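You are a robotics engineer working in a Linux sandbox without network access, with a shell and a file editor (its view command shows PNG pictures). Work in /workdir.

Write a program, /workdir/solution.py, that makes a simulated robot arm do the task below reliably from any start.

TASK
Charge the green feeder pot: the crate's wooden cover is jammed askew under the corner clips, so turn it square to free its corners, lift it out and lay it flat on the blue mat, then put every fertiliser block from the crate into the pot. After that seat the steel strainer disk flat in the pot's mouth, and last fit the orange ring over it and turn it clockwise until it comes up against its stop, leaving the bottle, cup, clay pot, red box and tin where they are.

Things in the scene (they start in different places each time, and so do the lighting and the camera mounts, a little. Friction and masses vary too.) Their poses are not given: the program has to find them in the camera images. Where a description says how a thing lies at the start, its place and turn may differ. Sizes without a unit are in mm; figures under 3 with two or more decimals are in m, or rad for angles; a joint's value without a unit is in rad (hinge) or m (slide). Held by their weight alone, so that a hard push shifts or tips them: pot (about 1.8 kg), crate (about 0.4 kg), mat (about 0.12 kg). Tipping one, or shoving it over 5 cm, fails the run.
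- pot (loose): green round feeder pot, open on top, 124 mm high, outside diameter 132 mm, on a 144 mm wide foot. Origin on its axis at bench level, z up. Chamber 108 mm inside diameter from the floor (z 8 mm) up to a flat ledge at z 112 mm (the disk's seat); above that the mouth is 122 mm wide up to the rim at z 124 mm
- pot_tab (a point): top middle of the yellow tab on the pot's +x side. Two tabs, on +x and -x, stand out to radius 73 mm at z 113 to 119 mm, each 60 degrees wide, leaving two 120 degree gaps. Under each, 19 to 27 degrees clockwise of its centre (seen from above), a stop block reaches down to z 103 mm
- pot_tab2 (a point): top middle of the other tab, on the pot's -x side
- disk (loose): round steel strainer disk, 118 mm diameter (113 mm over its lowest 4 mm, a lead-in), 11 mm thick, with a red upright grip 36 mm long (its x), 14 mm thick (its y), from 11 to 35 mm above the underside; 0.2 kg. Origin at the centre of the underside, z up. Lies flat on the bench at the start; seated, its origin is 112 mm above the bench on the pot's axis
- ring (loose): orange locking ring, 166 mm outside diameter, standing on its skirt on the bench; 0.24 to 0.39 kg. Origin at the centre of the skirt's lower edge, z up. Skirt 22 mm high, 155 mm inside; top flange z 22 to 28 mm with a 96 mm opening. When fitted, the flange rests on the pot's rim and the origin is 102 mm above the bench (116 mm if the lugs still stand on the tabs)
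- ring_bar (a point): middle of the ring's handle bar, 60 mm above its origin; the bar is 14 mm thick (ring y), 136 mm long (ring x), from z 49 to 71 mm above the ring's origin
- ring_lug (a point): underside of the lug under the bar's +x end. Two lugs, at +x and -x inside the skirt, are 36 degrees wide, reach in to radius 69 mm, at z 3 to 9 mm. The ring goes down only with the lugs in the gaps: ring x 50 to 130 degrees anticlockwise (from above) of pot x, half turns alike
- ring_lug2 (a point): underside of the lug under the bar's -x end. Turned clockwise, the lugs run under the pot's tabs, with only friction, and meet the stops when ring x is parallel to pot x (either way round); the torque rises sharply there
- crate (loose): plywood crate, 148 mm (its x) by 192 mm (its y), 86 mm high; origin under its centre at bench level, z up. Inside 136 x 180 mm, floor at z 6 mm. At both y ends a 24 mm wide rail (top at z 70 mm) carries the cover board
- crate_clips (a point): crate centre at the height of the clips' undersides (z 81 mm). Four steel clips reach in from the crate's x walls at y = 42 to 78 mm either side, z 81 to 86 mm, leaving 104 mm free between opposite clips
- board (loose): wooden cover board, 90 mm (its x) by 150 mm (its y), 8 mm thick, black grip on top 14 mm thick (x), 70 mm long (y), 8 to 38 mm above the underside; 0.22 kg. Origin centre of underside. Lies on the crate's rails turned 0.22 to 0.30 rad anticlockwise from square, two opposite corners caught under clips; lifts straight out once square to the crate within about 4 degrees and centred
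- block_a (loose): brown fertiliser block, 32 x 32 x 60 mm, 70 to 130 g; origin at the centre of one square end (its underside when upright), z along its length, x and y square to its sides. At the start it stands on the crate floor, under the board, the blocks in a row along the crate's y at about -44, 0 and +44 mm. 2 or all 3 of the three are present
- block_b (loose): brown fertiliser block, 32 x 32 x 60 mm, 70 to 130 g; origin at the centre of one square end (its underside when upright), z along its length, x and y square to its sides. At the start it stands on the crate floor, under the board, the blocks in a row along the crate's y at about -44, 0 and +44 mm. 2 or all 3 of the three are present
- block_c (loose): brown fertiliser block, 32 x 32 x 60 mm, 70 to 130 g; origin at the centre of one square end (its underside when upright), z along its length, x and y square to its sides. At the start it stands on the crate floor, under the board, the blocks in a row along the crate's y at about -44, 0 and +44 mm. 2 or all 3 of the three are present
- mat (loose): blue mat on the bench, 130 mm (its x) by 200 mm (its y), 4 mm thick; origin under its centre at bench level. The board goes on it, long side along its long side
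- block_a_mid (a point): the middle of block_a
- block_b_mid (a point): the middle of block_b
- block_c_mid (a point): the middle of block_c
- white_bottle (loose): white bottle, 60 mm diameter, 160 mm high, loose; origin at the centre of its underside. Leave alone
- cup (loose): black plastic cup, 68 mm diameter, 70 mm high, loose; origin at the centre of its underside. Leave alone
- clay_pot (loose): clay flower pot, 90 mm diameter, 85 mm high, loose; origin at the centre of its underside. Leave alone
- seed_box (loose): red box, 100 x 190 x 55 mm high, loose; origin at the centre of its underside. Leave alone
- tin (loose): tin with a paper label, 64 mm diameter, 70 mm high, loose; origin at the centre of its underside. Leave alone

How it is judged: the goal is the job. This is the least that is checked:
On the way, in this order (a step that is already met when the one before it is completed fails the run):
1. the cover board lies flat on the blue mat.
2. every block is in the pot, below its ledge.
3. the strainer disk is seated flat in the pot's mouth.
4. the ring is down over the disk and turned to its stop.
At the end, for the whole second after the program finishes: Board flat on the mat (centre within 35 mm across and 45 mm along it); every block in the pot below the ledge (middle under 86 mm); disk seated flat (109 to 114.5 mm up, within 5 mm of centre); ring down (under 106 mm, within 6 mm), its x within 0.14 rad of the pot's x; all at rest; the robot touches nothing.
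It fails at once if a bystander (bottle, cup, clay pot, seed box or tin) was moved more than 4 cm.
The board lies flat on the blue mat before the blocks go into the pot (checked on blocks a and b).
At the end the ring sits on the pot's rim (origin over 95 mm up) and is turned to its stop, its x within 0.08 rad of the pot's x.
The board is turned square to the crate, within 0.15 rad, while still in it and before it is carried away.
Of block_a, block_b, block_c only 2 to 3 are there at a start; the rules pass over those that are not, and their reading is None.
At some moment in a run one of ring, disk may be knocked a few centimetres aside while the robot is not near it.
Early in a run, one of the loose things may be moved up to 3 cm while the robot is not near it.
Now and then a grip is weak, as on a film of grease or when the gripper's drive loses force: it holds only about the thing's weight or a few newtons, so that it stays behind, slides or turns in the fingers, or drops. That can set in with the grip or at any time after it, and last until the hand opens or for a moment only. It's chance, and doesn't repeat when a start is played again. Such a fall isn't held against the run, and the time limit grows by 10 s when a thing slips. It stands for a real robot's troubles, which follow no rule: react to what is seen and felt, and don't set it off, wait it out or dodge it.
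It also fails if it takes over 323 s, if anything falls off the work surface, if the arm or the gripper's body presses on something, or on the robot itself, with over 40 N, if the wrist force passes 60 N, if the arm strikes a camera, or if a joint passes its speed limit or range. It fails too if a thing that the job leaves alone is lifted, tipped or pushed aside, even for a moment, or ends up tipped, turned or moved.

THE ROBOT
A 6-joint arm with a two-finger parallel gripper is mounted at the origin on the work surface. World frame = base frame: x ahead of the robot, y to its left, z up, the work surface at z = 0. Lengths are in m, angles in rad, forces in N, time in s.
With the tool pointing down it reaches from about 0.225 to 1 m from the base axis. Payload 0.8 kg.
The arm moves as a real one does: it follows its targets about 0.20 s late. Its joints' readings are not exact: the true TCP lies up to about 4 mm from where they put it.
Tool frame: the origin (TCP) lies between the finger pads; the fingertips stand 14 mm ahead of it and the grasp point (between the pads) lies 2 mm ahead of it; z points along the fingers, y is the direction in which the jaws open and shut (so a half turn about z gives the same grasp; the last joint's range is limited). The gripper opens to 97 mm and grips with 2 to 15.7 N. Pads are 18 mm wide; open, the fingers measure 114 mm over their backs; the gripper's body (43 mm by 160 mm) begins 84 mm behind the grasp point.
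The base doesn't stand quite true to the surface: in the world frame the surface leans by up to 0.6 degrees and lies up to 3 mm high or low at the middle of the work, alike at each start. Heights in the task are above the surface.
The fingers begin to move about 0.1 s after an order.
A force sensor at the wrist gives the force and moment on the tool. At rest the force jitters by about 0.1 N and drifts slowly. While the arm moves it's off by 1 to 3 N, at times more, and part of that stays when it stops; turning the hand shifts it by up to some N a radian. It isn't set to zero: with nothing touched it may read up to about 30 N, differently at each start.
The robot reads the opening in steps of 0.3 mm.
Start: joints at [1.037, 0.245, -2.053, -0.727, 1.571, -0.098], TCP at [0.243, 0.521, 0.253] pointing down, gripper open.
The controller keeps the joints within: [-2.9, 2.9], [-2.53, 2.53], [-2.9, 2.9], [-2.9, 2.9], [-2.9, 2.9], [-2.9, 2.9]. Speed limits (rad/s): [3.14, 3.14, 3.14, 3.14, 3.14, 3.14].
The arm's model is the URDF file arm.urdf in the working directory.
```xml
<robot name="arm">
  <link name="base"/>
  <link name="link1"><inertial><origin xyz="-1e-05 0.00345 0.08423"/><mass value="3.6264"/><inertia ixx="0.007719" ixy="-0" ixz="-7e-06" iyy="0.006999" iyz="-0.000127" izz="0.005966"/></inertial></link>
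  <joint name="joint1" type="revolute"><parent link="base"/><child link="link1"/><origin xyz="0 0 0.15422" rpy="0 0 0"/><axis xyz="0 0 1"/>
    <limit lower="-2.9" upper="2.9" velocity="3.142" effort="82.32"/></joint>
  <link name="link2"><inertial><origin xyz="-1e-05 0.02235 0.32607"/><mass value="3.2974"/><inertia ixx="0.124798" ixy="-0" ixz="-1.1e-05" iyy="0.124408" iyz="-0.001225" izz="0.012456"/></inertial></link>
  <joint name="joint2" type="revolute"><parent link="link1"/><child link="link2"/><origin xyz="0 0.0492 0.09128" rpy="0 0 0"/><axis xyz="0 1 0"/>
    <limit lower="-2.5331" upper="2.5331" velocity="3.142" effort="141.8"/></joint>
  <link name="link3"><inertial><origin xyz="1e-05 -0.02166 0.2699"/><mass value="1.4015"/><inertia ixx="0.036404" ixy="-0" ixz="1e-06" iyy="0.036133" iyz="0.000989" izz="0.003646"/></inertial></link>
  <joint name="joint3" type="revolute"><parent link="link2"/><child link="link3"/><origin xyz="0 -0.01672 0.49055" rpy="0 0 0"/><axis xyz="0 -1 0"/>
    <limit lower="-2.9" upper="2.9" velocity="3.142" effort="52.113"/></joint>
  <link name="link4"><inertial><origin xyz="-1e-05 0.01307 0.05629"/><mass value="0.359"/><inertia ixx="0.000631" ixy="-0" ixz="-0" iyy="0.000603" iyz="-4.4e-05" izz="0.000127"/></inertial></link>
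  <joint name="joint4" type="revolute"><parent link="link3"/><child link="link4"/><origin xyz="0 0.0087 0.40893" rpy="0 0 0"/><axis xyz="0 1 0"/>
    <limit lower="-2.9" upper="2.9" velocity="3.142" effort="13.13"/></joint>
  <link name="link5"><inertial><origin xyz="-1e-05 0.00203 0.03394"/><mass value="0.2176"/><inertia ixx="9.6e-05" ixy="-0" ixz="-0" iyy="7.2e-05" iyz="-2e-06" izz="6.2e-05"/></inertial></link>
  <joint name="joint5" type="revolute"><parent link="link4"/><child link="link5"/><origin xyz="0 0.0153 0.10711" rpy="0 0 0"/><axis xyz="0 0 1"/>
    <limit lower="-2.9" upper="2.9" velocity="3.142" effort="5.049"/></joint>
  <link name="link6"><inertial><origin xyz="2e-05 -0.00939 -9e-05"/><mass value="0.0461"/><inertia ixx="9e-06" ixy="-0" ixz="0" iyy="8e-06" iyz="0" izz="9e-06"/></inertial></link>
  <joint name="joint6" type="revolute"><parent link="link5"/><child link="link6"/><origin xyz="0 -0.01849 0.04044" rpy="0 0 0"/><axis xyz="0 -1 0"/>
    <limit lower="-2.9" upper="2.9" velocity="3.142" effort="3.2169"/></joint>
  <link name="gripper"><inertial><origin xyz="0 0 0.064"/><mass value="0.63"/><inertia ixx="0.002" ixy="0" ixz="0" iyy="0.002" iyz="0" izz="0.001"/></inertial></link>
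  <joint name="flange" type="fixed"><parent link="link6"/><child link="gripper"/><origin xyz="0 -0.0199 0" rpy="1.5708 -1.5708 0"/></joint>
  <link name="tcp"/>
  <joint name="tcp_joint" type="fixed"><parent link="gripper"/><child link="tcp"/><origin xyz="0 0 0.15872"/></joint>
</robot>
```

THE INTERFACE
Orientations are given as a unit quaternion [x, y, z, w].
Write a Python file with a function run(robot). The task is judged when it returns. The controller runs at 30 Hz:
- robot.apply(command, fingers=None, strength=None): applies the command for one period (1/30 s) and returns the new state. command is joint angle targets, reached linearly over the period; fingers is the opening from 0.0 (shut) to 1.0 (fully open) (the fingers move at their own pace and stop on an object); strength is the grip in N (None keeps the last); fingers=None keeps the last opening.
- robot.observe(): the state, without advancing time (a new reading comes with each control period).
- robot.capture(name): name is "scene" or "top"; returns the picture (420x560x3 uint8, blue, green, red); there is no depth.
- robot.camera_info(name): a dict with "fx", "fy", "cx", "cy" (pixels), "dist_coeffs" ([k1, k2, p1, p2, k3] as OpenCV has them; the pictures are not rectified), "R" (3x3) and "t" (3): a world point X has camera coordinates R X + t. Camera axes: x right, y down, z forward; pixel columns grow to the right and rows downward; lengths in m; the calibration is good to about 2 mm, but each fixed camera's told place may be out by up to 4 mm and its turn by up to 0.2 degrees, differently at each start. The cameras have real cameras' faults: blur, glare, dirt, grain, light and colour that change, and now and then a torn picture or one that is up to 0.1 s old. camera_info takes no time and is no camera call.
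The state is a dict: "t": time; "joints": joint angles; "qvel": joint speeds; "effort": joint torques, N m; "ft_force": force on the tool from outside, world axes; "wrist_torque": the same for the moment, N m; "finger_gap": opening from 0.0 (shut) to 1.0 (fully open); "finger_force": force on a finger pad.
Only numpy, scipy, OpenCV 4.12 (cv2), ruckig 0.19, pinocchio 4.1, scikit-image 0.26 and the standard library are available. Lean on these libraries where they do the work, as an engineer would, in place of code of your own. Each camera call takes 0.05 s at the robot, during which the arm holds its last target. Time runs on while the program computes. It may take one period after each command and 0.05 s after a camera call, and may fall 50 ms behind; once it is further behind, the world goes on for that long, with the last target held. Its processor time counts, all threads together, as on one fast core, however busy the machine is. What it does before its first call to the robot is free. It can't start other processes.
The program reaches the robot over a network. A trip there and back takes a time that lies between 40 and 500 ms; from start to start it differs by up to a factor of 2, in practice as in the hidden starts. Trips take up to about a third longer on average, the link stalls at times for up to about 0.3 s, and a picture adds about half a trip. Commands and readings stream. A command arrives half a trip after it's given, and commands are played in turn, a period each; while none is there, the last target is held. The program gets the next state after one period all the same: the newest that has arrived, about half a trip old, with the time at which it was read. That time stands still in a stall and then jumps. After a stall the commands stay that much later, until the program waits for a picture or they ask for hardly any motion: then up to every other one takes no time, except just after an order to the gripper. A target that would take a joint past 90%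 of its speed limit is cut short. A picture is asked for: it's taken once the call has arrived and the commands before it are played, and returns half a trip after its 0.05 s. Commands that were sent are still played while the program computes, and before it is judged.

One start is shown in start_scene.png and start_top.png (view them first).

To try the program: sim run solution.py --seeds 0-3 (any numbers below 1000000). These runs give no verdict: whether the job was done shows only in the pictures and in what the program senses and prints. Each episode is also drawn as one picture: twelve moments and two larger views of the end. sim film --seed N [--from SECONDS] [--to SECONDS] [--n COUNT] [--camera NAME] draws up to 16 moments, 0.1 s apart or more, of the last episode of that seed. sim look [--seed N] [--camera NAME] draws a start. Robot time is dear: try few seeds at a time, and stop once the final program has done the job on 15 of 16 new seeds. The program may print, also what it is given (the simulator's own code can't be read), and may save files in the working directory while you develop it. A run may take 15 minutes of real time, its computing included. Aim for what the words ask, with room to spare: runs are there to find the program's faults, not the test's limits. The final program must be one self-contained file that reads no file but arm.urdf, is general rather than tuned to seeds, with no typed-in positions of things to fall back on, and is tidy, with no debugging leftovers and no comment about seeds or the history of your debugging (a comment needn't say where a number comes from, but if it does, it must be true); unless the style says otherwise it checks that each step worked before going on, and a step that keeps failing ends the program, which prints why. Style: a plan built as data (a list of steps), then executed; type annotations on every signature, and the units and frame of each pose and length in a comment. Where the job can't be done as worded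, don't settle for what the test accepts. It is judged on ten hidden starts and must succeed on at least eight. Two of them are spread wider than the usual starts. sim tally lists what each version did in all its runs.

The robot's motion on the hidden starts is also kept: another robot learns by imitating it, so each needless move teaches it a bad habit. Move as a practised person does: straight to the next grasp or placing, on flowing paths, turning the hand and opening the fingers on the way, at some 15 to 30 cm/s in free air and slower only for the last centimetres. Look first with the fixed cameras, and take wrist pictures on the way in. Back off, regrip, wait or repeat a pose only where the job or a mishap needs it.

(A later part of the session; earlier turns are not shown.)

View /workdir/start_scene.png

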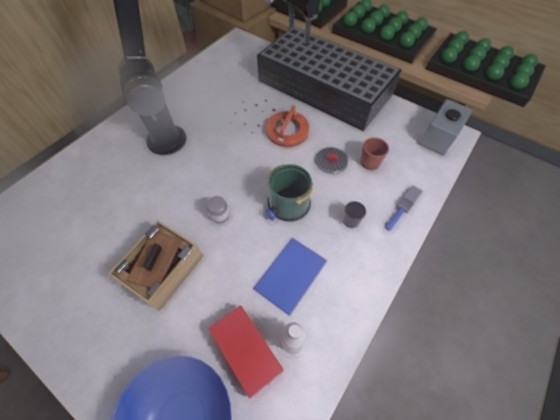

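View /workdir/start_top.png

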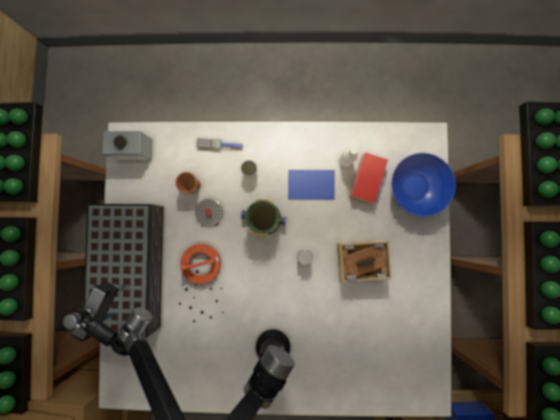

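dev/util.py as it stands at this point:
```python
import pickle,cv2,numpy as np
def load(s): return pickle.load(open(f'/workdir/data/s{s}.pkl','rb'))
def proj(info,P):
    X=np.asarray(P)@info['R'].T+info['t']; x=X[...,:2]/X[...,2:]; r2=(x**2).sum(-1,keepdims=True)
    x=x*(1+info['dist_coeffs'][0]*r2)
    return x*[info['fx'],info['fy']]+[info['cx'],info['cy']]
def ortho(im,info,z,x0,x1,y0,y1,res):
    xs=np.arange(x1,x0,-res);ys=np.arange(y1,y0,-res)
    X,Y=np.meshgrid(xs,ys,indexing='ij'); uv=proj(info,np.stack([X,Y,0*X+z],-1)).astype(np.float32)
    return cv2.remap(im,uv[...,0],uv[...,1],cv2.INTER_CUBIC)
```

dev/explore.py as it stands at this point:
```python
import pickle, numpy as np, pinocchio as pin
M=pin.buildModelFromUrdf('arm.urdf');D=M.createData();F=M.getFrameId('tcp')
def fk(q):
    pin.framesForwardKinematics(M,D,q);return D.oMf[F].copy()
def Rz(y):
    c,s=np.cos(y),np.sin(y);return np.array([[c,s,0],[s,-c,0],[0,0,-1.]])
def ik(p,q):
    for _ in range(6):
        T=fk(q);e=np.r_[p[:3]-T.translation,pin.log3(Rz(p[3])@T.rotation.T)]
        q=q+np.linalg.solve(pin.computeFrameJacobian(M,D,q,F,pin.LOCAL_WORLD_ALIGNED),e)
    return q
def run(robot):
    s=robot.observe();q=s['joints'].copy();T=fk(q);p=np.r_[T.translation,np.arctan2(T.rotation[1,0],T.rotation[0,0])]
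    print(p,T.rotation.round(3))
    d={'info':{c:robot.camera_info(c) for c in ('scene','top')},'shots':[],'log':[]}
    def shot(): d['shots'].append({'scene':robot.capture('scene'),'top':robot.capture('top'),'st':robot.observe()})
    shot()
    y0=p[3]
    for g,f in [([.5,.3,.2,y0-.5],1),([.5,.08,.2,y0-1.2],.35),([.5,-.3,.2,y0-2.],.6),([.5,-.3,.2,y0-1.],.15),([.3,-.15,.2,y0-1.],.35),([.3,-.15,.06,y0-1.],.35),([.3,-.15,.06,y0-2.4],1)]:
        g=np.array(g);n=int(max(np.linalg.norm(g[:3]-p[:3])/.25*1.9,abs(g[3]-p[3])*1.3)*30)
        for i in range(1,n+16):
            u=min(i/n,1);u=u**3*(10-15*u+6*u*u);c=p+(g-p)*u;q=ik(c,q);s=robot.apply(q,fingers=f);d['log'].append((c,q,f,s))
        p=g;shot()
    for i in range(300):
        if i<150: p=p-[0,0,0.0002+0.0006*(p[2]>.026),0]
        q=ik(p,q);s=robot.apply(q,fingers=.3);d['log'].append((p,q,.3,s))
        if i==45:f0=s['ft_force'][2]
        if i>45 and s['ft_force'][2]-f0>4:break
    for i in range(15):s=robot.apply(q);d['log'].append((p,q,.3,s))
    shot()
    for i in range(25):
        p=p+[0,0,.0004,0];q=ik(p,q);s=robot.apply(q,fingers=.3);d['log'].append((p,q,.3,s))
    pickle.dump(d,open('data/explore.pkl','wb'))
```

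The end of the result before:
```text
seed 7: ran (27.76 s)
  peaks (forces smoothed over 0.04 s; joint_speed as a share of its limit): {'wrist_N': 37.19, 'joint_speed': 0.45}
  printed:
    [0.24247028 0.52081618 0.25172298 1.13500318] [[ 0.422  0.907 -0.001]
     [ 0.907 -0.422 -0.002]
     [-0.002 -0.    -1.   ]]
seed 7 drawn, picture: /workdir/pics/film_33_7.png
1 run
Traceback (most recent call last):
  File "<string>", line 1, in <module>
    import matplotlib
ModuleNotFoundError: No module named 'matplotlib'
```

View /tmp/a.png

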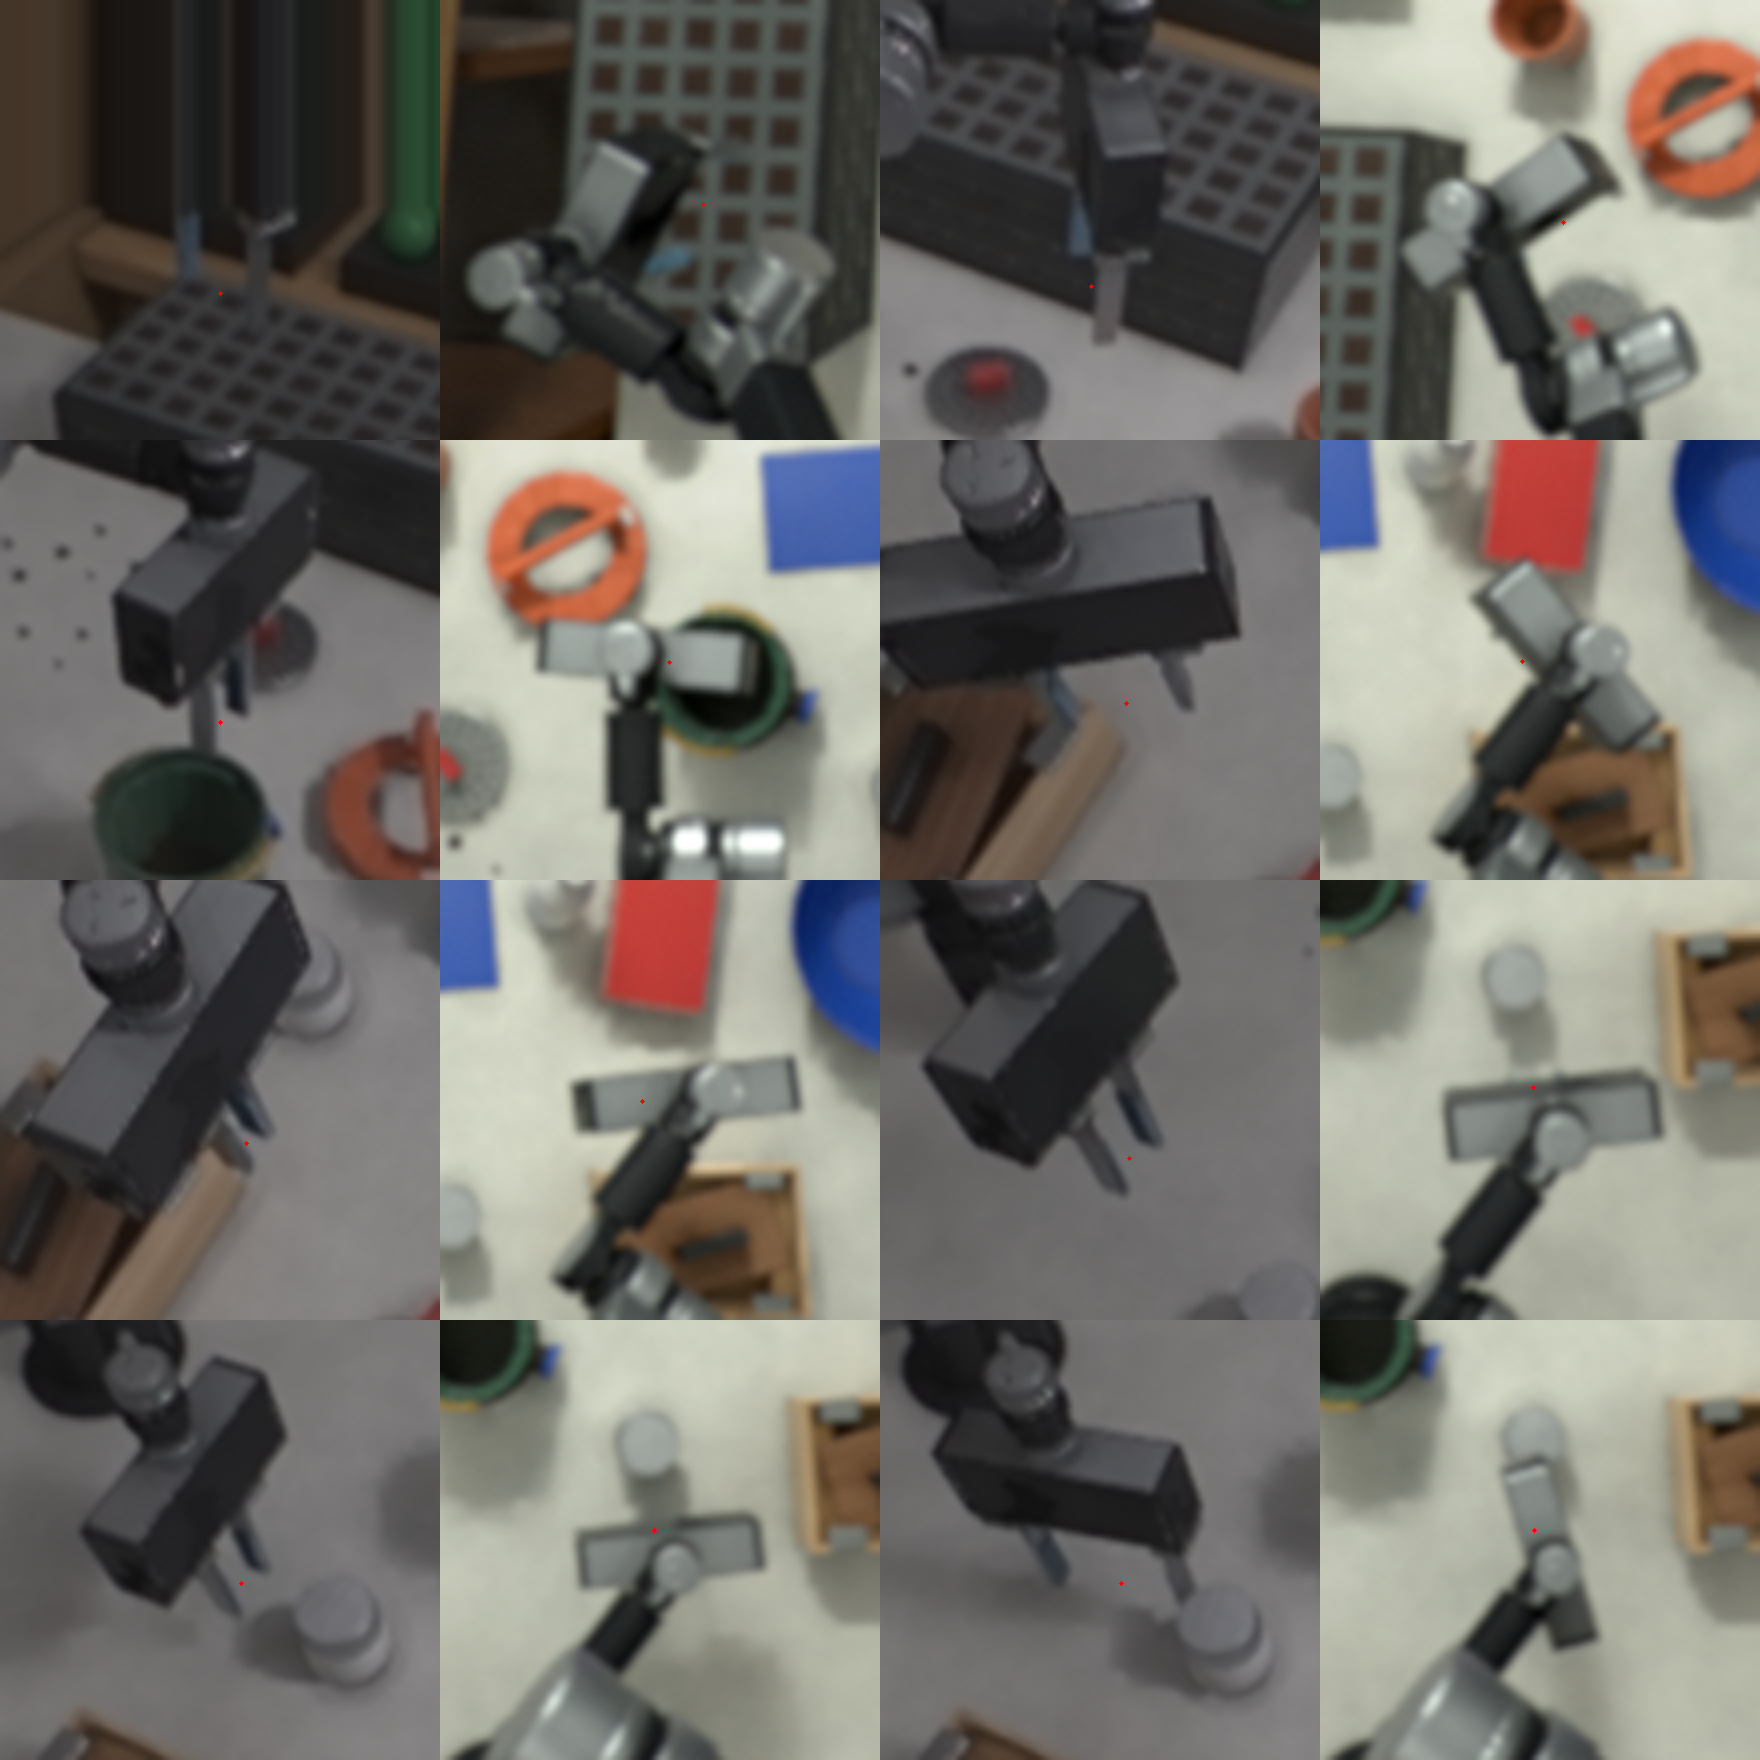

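```bash
cd /workdir; cat >> dev/util.py <<'E'
def plot(series,path,w=1700,h=230):
    out=[]
    for name,t,Y in series:
        Y=np.asarray(Y,float).reshape(len(t),-1);t=np.asarray(t);im=np.full((h,w,3),255,np.uint8)
        lo,hi=Y.min(),Y.max()+1e-9
        fx=lambda t_:60+(t_-t[0])/(t[-1]-t[0])*(w-70);fy=lambda y:h-15-(y-lo)/(hi-lo)*(h-30)
        for k in np.arange(np.ceil(t[0]),t[-1],max(1,round((t[-1]-t[0])/35))):
            cv2.line(im,(int(fx(k)),0),(int(fx(k)),h),(225,)*3);cv2.putText(im,'%d'%k,(int(fx(k)),h-2),0,.4,0)
        for v in np.linspace(lo,hi,5):
            cv2.line(im,(60,int(fy(v))),(w,int(fy(v))),(225,)*3);cv2.putText(im,'%.3g'%v,(0,int(fy(v))),0,.4,0)
        for j in range(Y.shape[1]):
            cv2.polylines(im,[np.c_[fx(t),fy(Y[:,j])].astype(np.int32)],False,[(0,0,220),(0,160,0),(220,0,0),(0,0,0),(200,0,200),(0,160,200)][j%6],1,cv2.LINE_AA)
        cv2.putText(im,name,(70,14),0,.5,0);out.append(im)
    cv2.imwrite(path,np.vstack(out))
E
python - <<'E'
import sys; sys.path.insert(0,'dev')
from util import *
from explore import *
np.set_printoptions(precision=4,suppress=True,linewidth=200)
d=pickle.load(open('data/explore.pkl','rb'));L=d['log']
t=np.array([l[3]['t'] for l in L]);P=np.array([fk(l[3]['joints']).translation for l in L]);C=np.array([l[0][:3] for l in L])
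Fo=np.array([l[3]['ft_force'] for l in L]);To=np.array([l[3]['wrist_torque'] for l in L])
n=len(L)-150
plot([('pos',t,np.c_[C,P]),('err',t,np.clip(P-C,-.003,.003)),('F',t,np.clip(Fo-Fo[0],-5,5)),('T',t,np.clip(To-To[0],-.2,.2)),('gap',t,[[l[2],l[3]['finger_gap']] for l in L])],'/tmp/a.png')
for i in range(len(L)-50,len(L)): print(round(t[i],3),C[i],P[i],Fo[i]-Fo[-1],To[i]-To[-1])
Q=np.array([l[1] for l in L]);J=np.array([l[3]['joints'] for l in L])
# impulse response
K=20;A=[];b=[]
for j in (0,1,2,5):
  A=np.array([Q[i-K+1:i+1,j][::-1]-Q[i-K,j] for i in range(K,500)]);b=np.array([J[i,j]-Q[i-K,j] for i in range(K,500)])
  for dl in range(5,12):
    print(j,dl,np.std(A[:,dl]-b).round(4),end=' | ')
  print()
E
```

View /tmp/a.png

```text
24.108 [ 0.3    -0.15    0.0142] [ 0.3    -0.15    0.0164] [0.3547 0.1493 0.1994] [ 0.0068 -0.0145 -0.003 ]
24.158 [ 0.3   -0.15   0.014] [ 0.3    -0.15    0.0161] [0.4819 0.25   0.207 ] [ 0.0078 -0.0135 -0.007 ]
24.175 [ 0.3    -0.15    0.0138] [ 0.3   -0.15   0.016] [ 0.5707 -0.0002  0.3467] [ 0.0066 -0.0169 -0.0161]
24.225 [ 0.3    -0.15    0.0136] [ 0.3    -0.15    0.0157] [0.502  0.1285 0.3393] [ 0.0131 -0.0106 -0.0189]
24.258 [ 0.3    -0.15    0.0134] [ 0.3    -0.15    0.0155] [0.4674 0.1665 0.3783] [ 0.014  -0.0016  0.0058]
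24.292 [ 0.3    -0.15    0.0132] [ 0.3    -0.15    0.0153] [0.3398 0.3133 0.5517] [0.0107 0.0008 0.0027]
24.325 [ 0.3   -0.15   0.013] [ 0.3    -0.15    0.0151] [0.4359 0.1713 0.3176] [ 0.0058 -0.0174 -0.0006]
24.358 [ 0.3    -0.15    0.0128] [ 0.3    -0.15    0.0149] [0.4755 0.0281 0.5157] [ 0.0126 -0.0104 -0.0054]
24.392 [ 0.3    -0.15    0.0126] [ 0.3    -0.15    0.0147] [0.3524 0.0623 0.1842] [-0.0044 -0.0048 -0.0051]
24.425 [ 0.3    -0.15    0.0124] [ 0.3    -0.15    0.0146] [-1.0073  1.0782  4.674 ] [ 0.2018  0.2919 -0.0372]
24.45 [ 0.3    -0.15    0.0124] [ 0.3    -0.15    0.0145] [-2.5324  2.5202  8.6616] [ 0.4735  0.6819 -0.0693]
24.492 [ 0.3    -0.15    0.0124] [ 0.3    -0.15    0.0145] [-4.7202  4.4333 14.5919] [ 0.8125  1.2125 -0.1151]
24.508 [ 0.3    -0.15    0.0124] [ 0.3001 -0.15    0.0145] [-5.5886  5.1689 16.7101] [ 0.9469  1.4286 -0.1356]
24.558 [ 0.3    -0.15    0.0124] [ 0.3001 -0.15    0.0145] [-7.9407  7.446  22.9868] [ 1.3429  2.02   -0.1986]
24.592 [ 0.3    -0.15    0.0124] [ 0.3001 -0.15    0.0145] [-9.0323  8.6968 26.0624] [ 1.5164  2.3125 -0.2146]
24.625 [ 0.3    -0.15    0.0124] [ 0.3001 -0.15    0.0145] [-8.552   8.1749 26.4132] [ 1.4466  2.1956 -0.2083]
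24.65 [ 0.3    -0.15    0.0124] [ 0.3001 -0.15    0.0145] [-8.8463  8.7473 28.2474] [ 1.5214  2.2846 -0.22  ]
24.692 [ 0.3    -0.15    0.0124] [ 0.3001 -0.15    0.0145] [-8.7725  8.6275 30.2078] [ 1.5476  2.3058 -0.2231]
24.725 [ 0.3    -0.15    0.0124] [ 0.3001 -0.15    0.0145] [-9.0079  8.728  31.1807] [ 1.555   2.345  -0.2176]
24.75 [ 0.3    -0.15    0.0124] [ 0.3001 -0.15    0.0145] [-8.9964  8.8346 31.8563] [ 1.5659  2.3573 -0.2157]
24.792 [ 0.3    -0.15    0.0124] [ 0.3001 -0.15    0.0145] [-8.7417  8.9617 32.3975] [ 1.5523  2.3795 -0.2189]
24.825 [ 0.3    -0.15    0.0124] [ 0.3    -0.15    0.0145] [-8.9524  9.1251 32.7903] [ 1.5783  2.3857 -0.2286]
24.858 [ 0.3    -0.15    0.0124] [ 0.3001 -0.15    0.0145] [-8.9608  9.0399 33.0338] [ 1.575   2.3905 -0.2396]
24.883 [ 0.3    -0.15    0.0124] [ 0.3    -0.15    0.0145] [-8.9153  8.8928 33.0056] [ 1.5791  2.3982 -0.2281]
24.925 [ 0.3    -0.15    0.0124] [ 0.3    -0.15    0.0145] [-8.8781  8.7998 33.0117] [ 1.5849  2.3913 -0.2391]
25.492 [ 0.3    -0.15    0.0128] [ 0.3    -0.15    0.0145] [-8.9291  9.1275 33.1655] [ 1.5815  2.4058 -0.2224]
25.533 [ 0.3    -0.15    0.0132] [ 0.3    -0.15    0.0145] [-9.1137  8.9289 33.2905] [ 1.5845  2.4023 -0.2408]
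25.558 [ 0.3    -0.15    0.0136] [ 0.3    -0.15    0.0145] [-8.891   9.1163 33.2705] [ 1.5839  2.4016 -0.2204]
25.6 [ 0.3   -0.15   0.014] [ 0.3    -0.15    0.0145] [-9.0462  9.015  33.111 ] [ 1.5862  2.4016 -0.2394]
25.633 [ 0.3    -0.15    0.0144] [ 0.3    -0.15    0.0145] [-9.0459  9.0381 33.033 ] [ 1.5911  2.3982 -0.2363]
25.667 [ 0.3    -0.15    0.0148] [ 0.3    -0.15    0.0145] [-9.0694  9.0848 33.0701] [ 1.5747  2.393  -0.23  ]
25.7 [ 0.3    -0.15    0.0152] [ 0.3    -0.15    0.0145] [-8.9629  8.9417 33.3578] [ 1.5792  2.3993 -0.2225]
25.725 [ 0.3    -0.15    0.0156] [ 0.3001 -0.15    0.0145] [-8.9807  8.9367 33.1362] [ 1.5761  2.4022 -0.2298]
25.767 [ 0.3   -0.15   0.016] [ 0.3    -0.15    0.0145] [-8.936   8.9429 33.3064] [ 1.5696  2.4018 -0.231 ]
25.8 [ 0.3    -0.15    0.0164] [ 0.3    -0.15    0.0145] [-8.9797  9.1974 33.4394] [ 1.5819  2.3971 -0.2328]
25.833 [ 0.3    -0.15    0.0168] [ 0.3    -0.15    0.0145] [-9.0463  8.9592 32.99  ] [ 1.5751  2.3961 -0.2182]
25.858 [ 0.3    -0.15    0.0172] [ 0.3    -0.15    0.0145] [-8.6175  8.8437 34.7223] [ 1.5307  2.3287 -0.2284]
25.9 [ 0.3    -0.15    0.0176] [ 0.3    -0.15    0.0144] [-7.7731  8.4588 36.5716] [ 1.4295  2.2005 -0.2035]
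25.925 [ 0.3   -0.15   0.018] [ 0.3    -0.15    0.0145] [-6.4965  7.2597 34.0245] [ 1.2412  1.944  -0.1742]
25.967 [ 0.3    -0.15    0.0184] [ 0.3    -0.15    0.0145] [-3.2672  4.1774 25.934 ] [ 0.7165  1.1652 -0.1085]
26.0 [ 0.3    -0.15    0.0188] [ 0.3    -0.15    0.0145] [ 0.0228  1.2358 17.7348] [ 0.1984  0.3981 -0.041 ]
26.033 [ 0.3    -0.15    0.0192] [ 0.3    -0.15    0.0146] [ 2.0422 -0.518  11.2363] [-0.156  -0.1199  0.0207]
26.058 [ 0.3    -0.15    0.0196] [ 0.3    -0.15    0.0146] [ 1.3969 -0.6176 10.529 ] [-0.0955 -0.0185  0.009 ]
26.1 [ 0.3  -0.15  0.02] [ 0.3    -0.15    0.0146] [ 2.0868 -1.3278  6.1377] [-0.2375 -0.2154  0.0135]
26.133 [ 0.3    -0.15    0.0204] [ 0.3    -0.15    0.0146] [ 2.2073 -1.6639  2.5867] [-0.2901 -0.2995  0.0246]
26.158 [ 0.3    -0.15    0.0208] [ 0.2999 -0.1499  0.0146] [ 1.3214 -1.1092  1.5656] [-0.1528 -0.178   0.0141]
26.2 [ 0.3    -0.15    0.0212] [ 0.2995 -0.1496  0.0146] [0.2358 0.2465 0.0115] [ 0.0122 -0.0069 -0.0073]
26.233 [ 0.3    -0.15    0.0216] [ 0.2995 -0.1496  0.0149] [ 0.0814  0.1479 -0.1052] [-0.0016 -0.0005 -0.0134]
26.258 [ 0.3   -0.15   0.022] [ 0.2996 -0.1496  0.0153] [ 0.3104 -0.289  -0.1813] [ 0.0104 -0.0146 -0.0108]
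26.3 [ 0.3    -0.15    0.0224] [ 0.2998 -0.1498  0.0161] [0. 0. 0.] [0. 0. 0.]
0 5 0.0349 | 0 6 0.03 | 0 7 0.0252 | 0 8 0.0206 | 0 9 0.0162 | 0 10 0.0125 | 0 11 0.0102 | 
1 5 0.0421 | 1 6 0.035 | 1 7 0.0278 | 1 8 0.0207 | 1 9 0.0138 | 1 10 0.0078 | 1 11 0.0065 | 
2 5 0.0268 | 2 6 0.0224 | 2 7 0.018 | 2 8 0.0137 | 2 9 0.0095 | 2 10 0.0057 | 2 11 0.0039 | 
5 5 0.0968 | 5 6 0.085 | 5 7 0.0735 | 5 8 0.0624 | 5 9 0.0521 | 5 10 0.0431 | 5 11 0.0367 |
```

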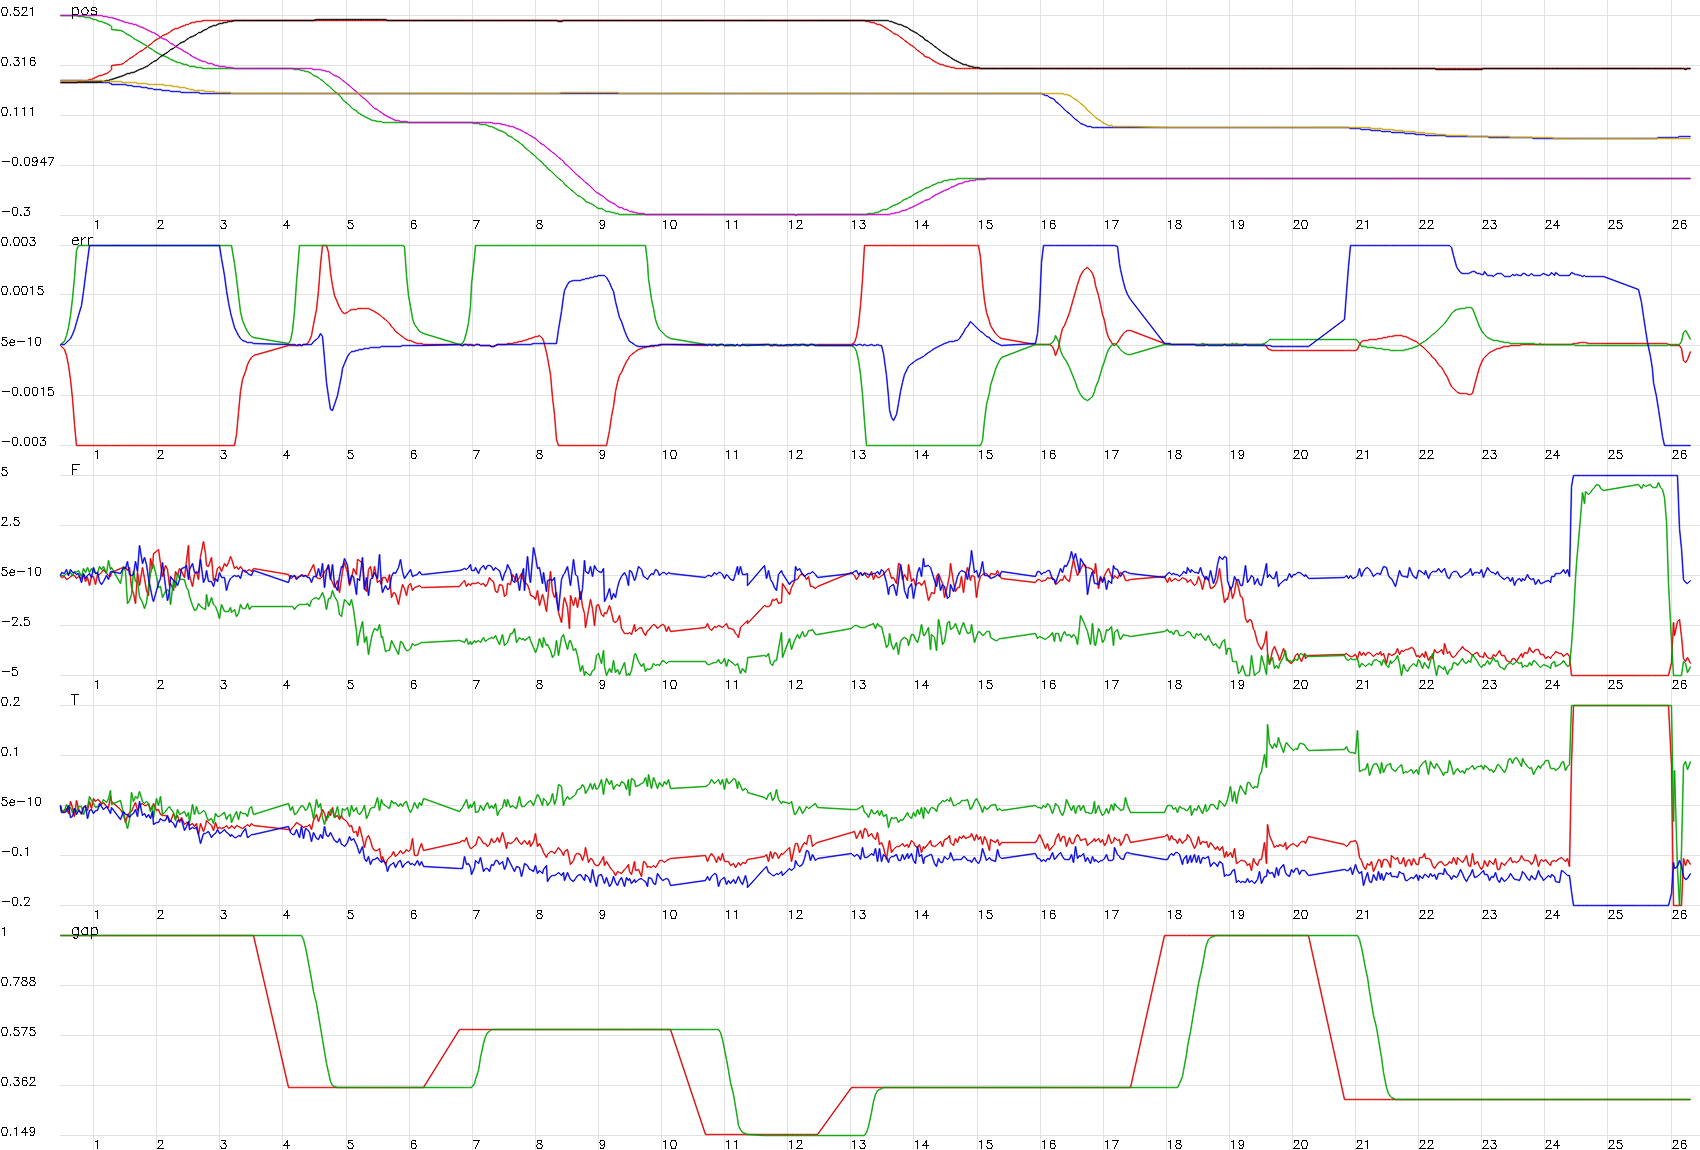

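View /workdir/pics/film_33_7.png

```bash
cd /workdir; python - <<'E'
import sys; sys.path.insert(0,'dev')
from util import *
ims=[]
for s in [0,3,8,9,11,13,16,18,21]:
    d=load(s); o=cv2.resize(d['ims']['scene'][0][90:340,90:440],None,fx=1.9,fy=1.9,interpolation=cv2.INTER_CUBIC); ims.append(o)
cv2.imwrite('/tmp/a.png',np.vstack([np.hstack(ims[i*3:i*3+3]) for i in range(3)]))
E
```

View /tmp/a.png

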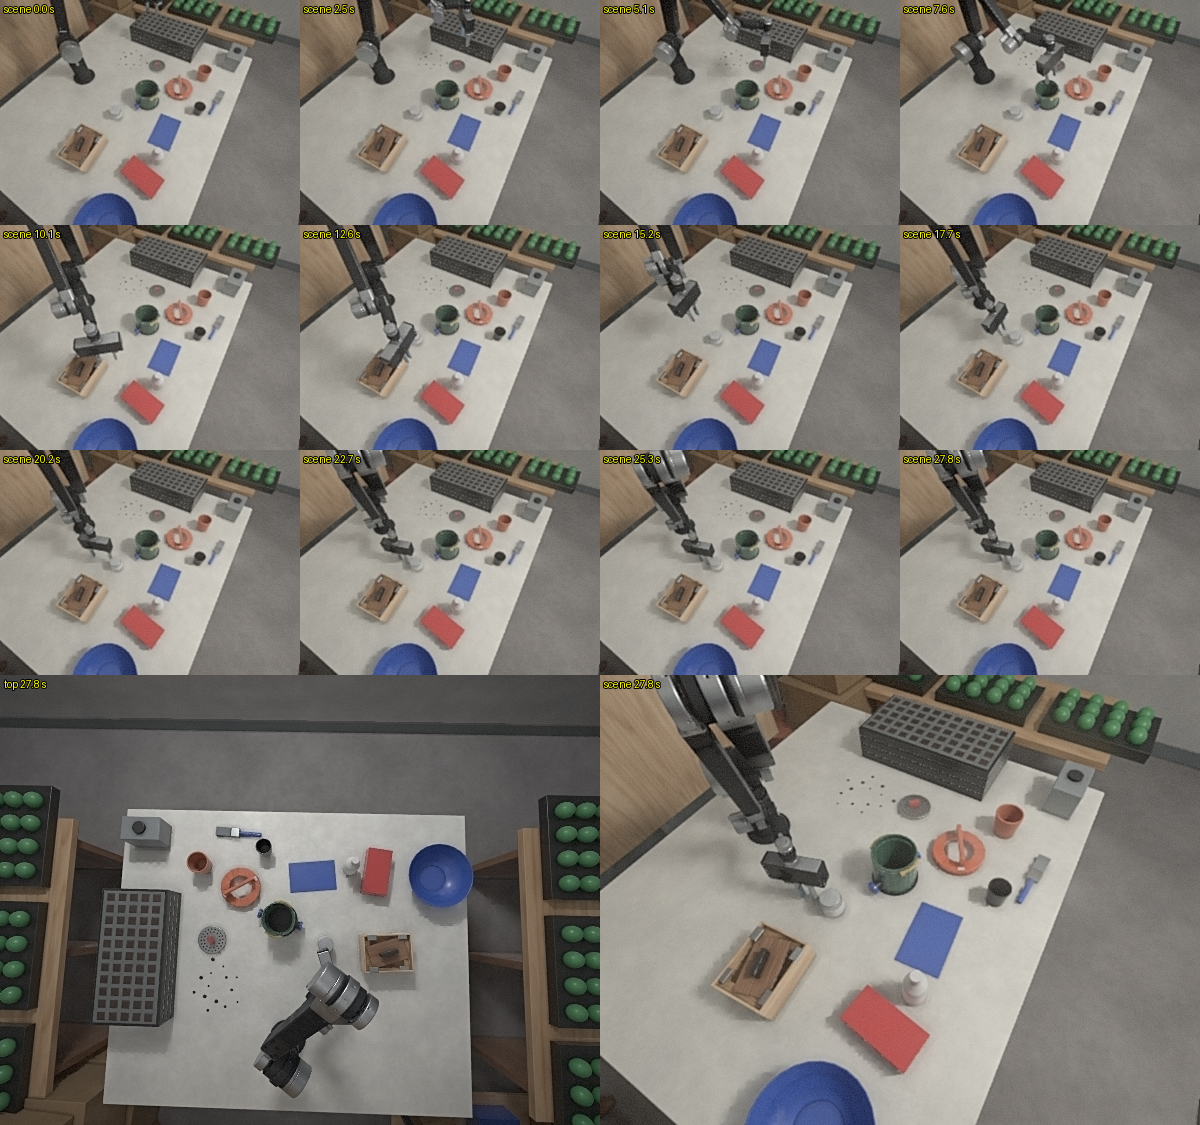

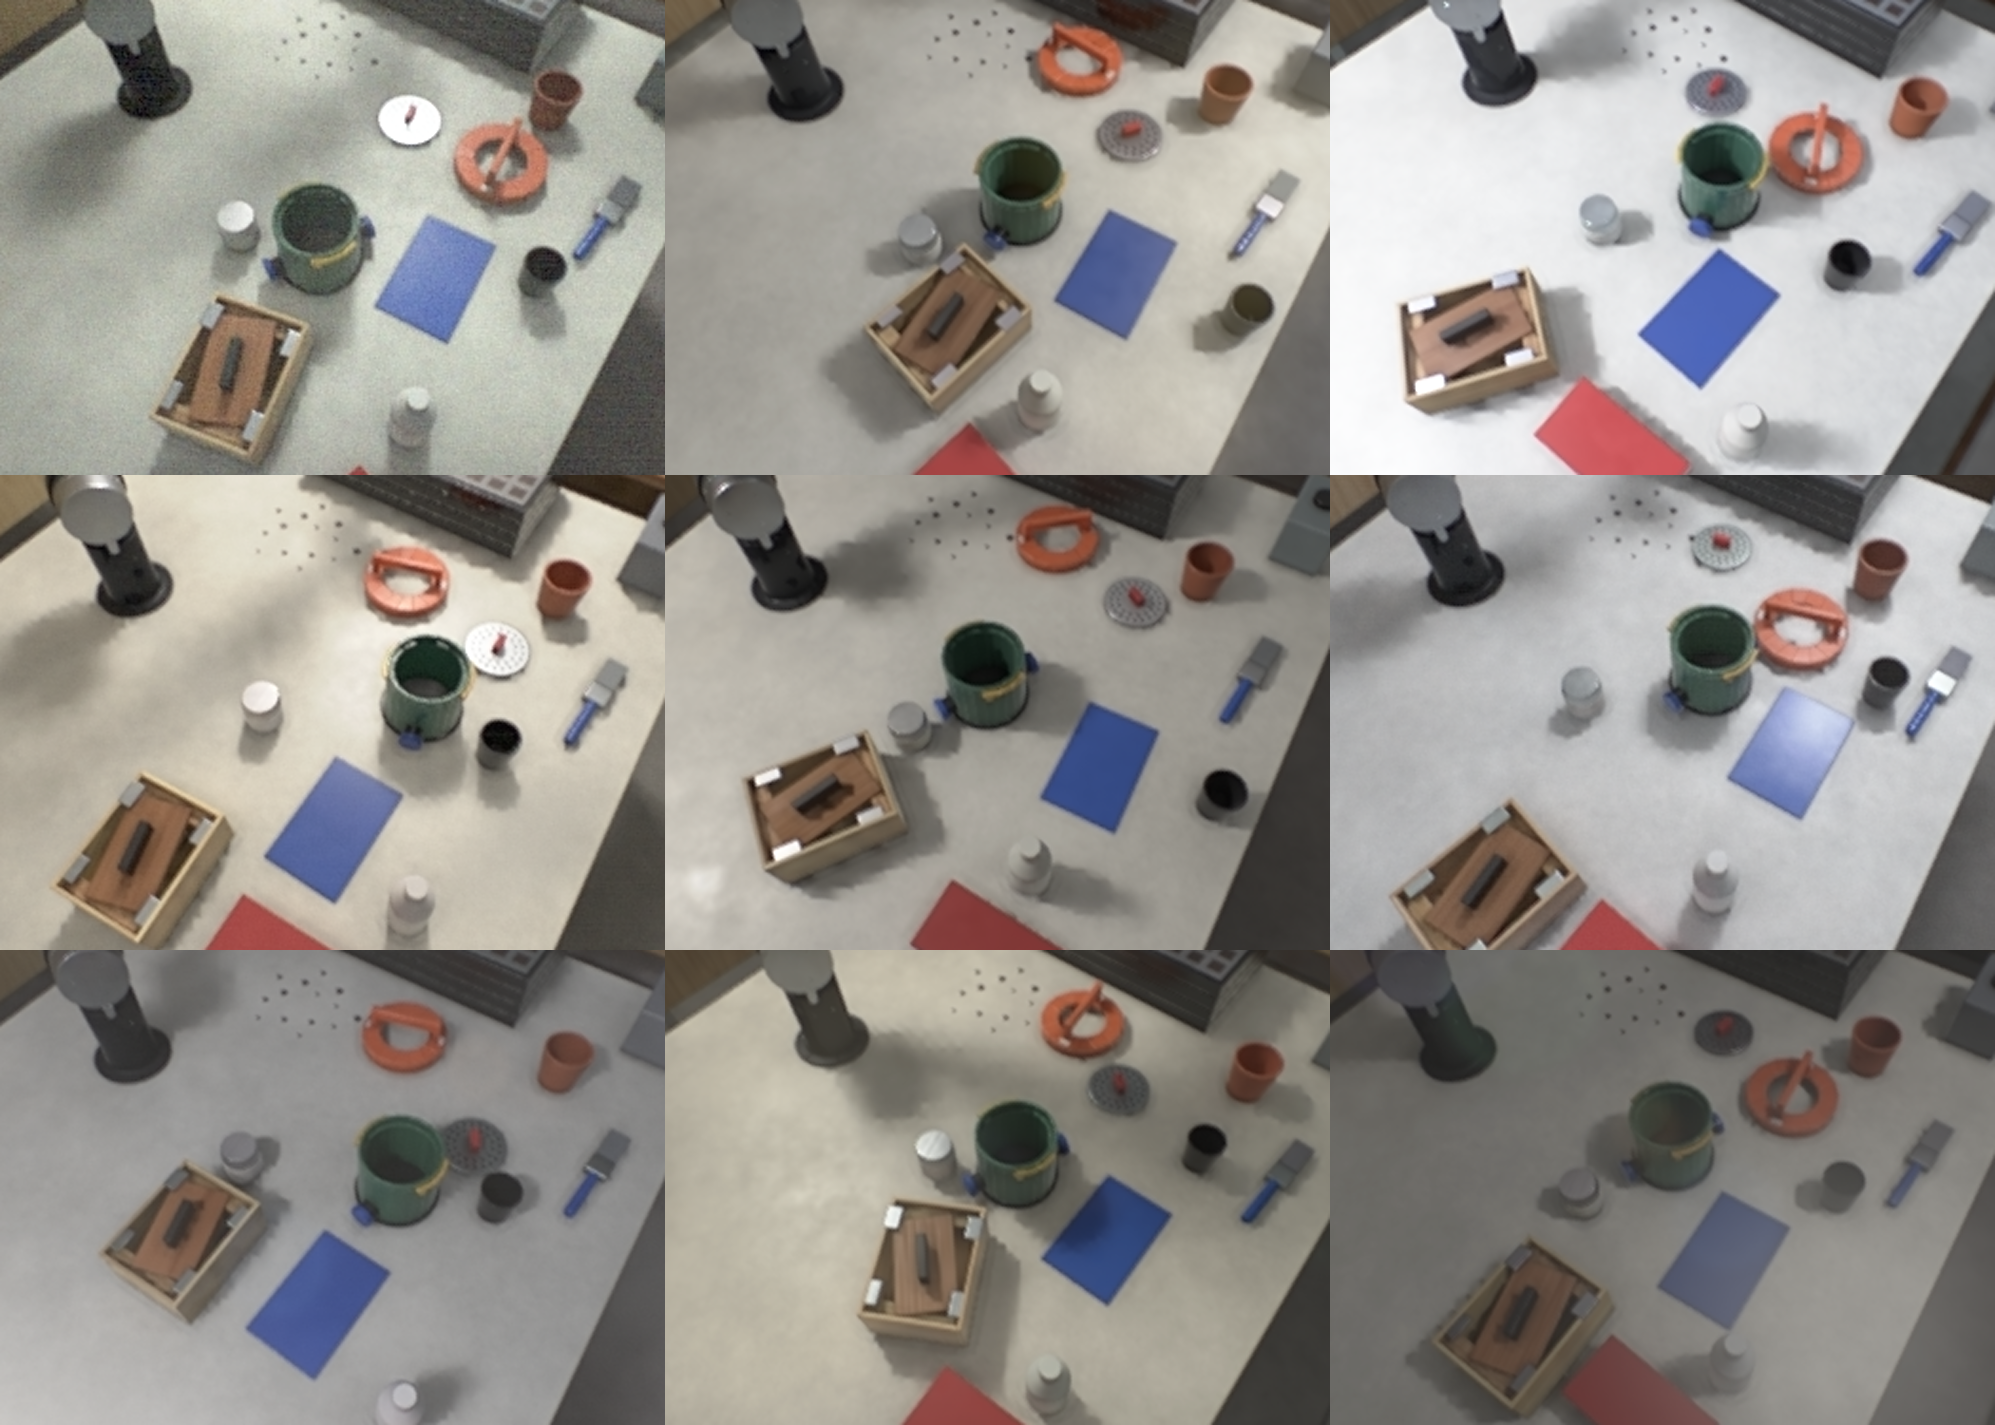

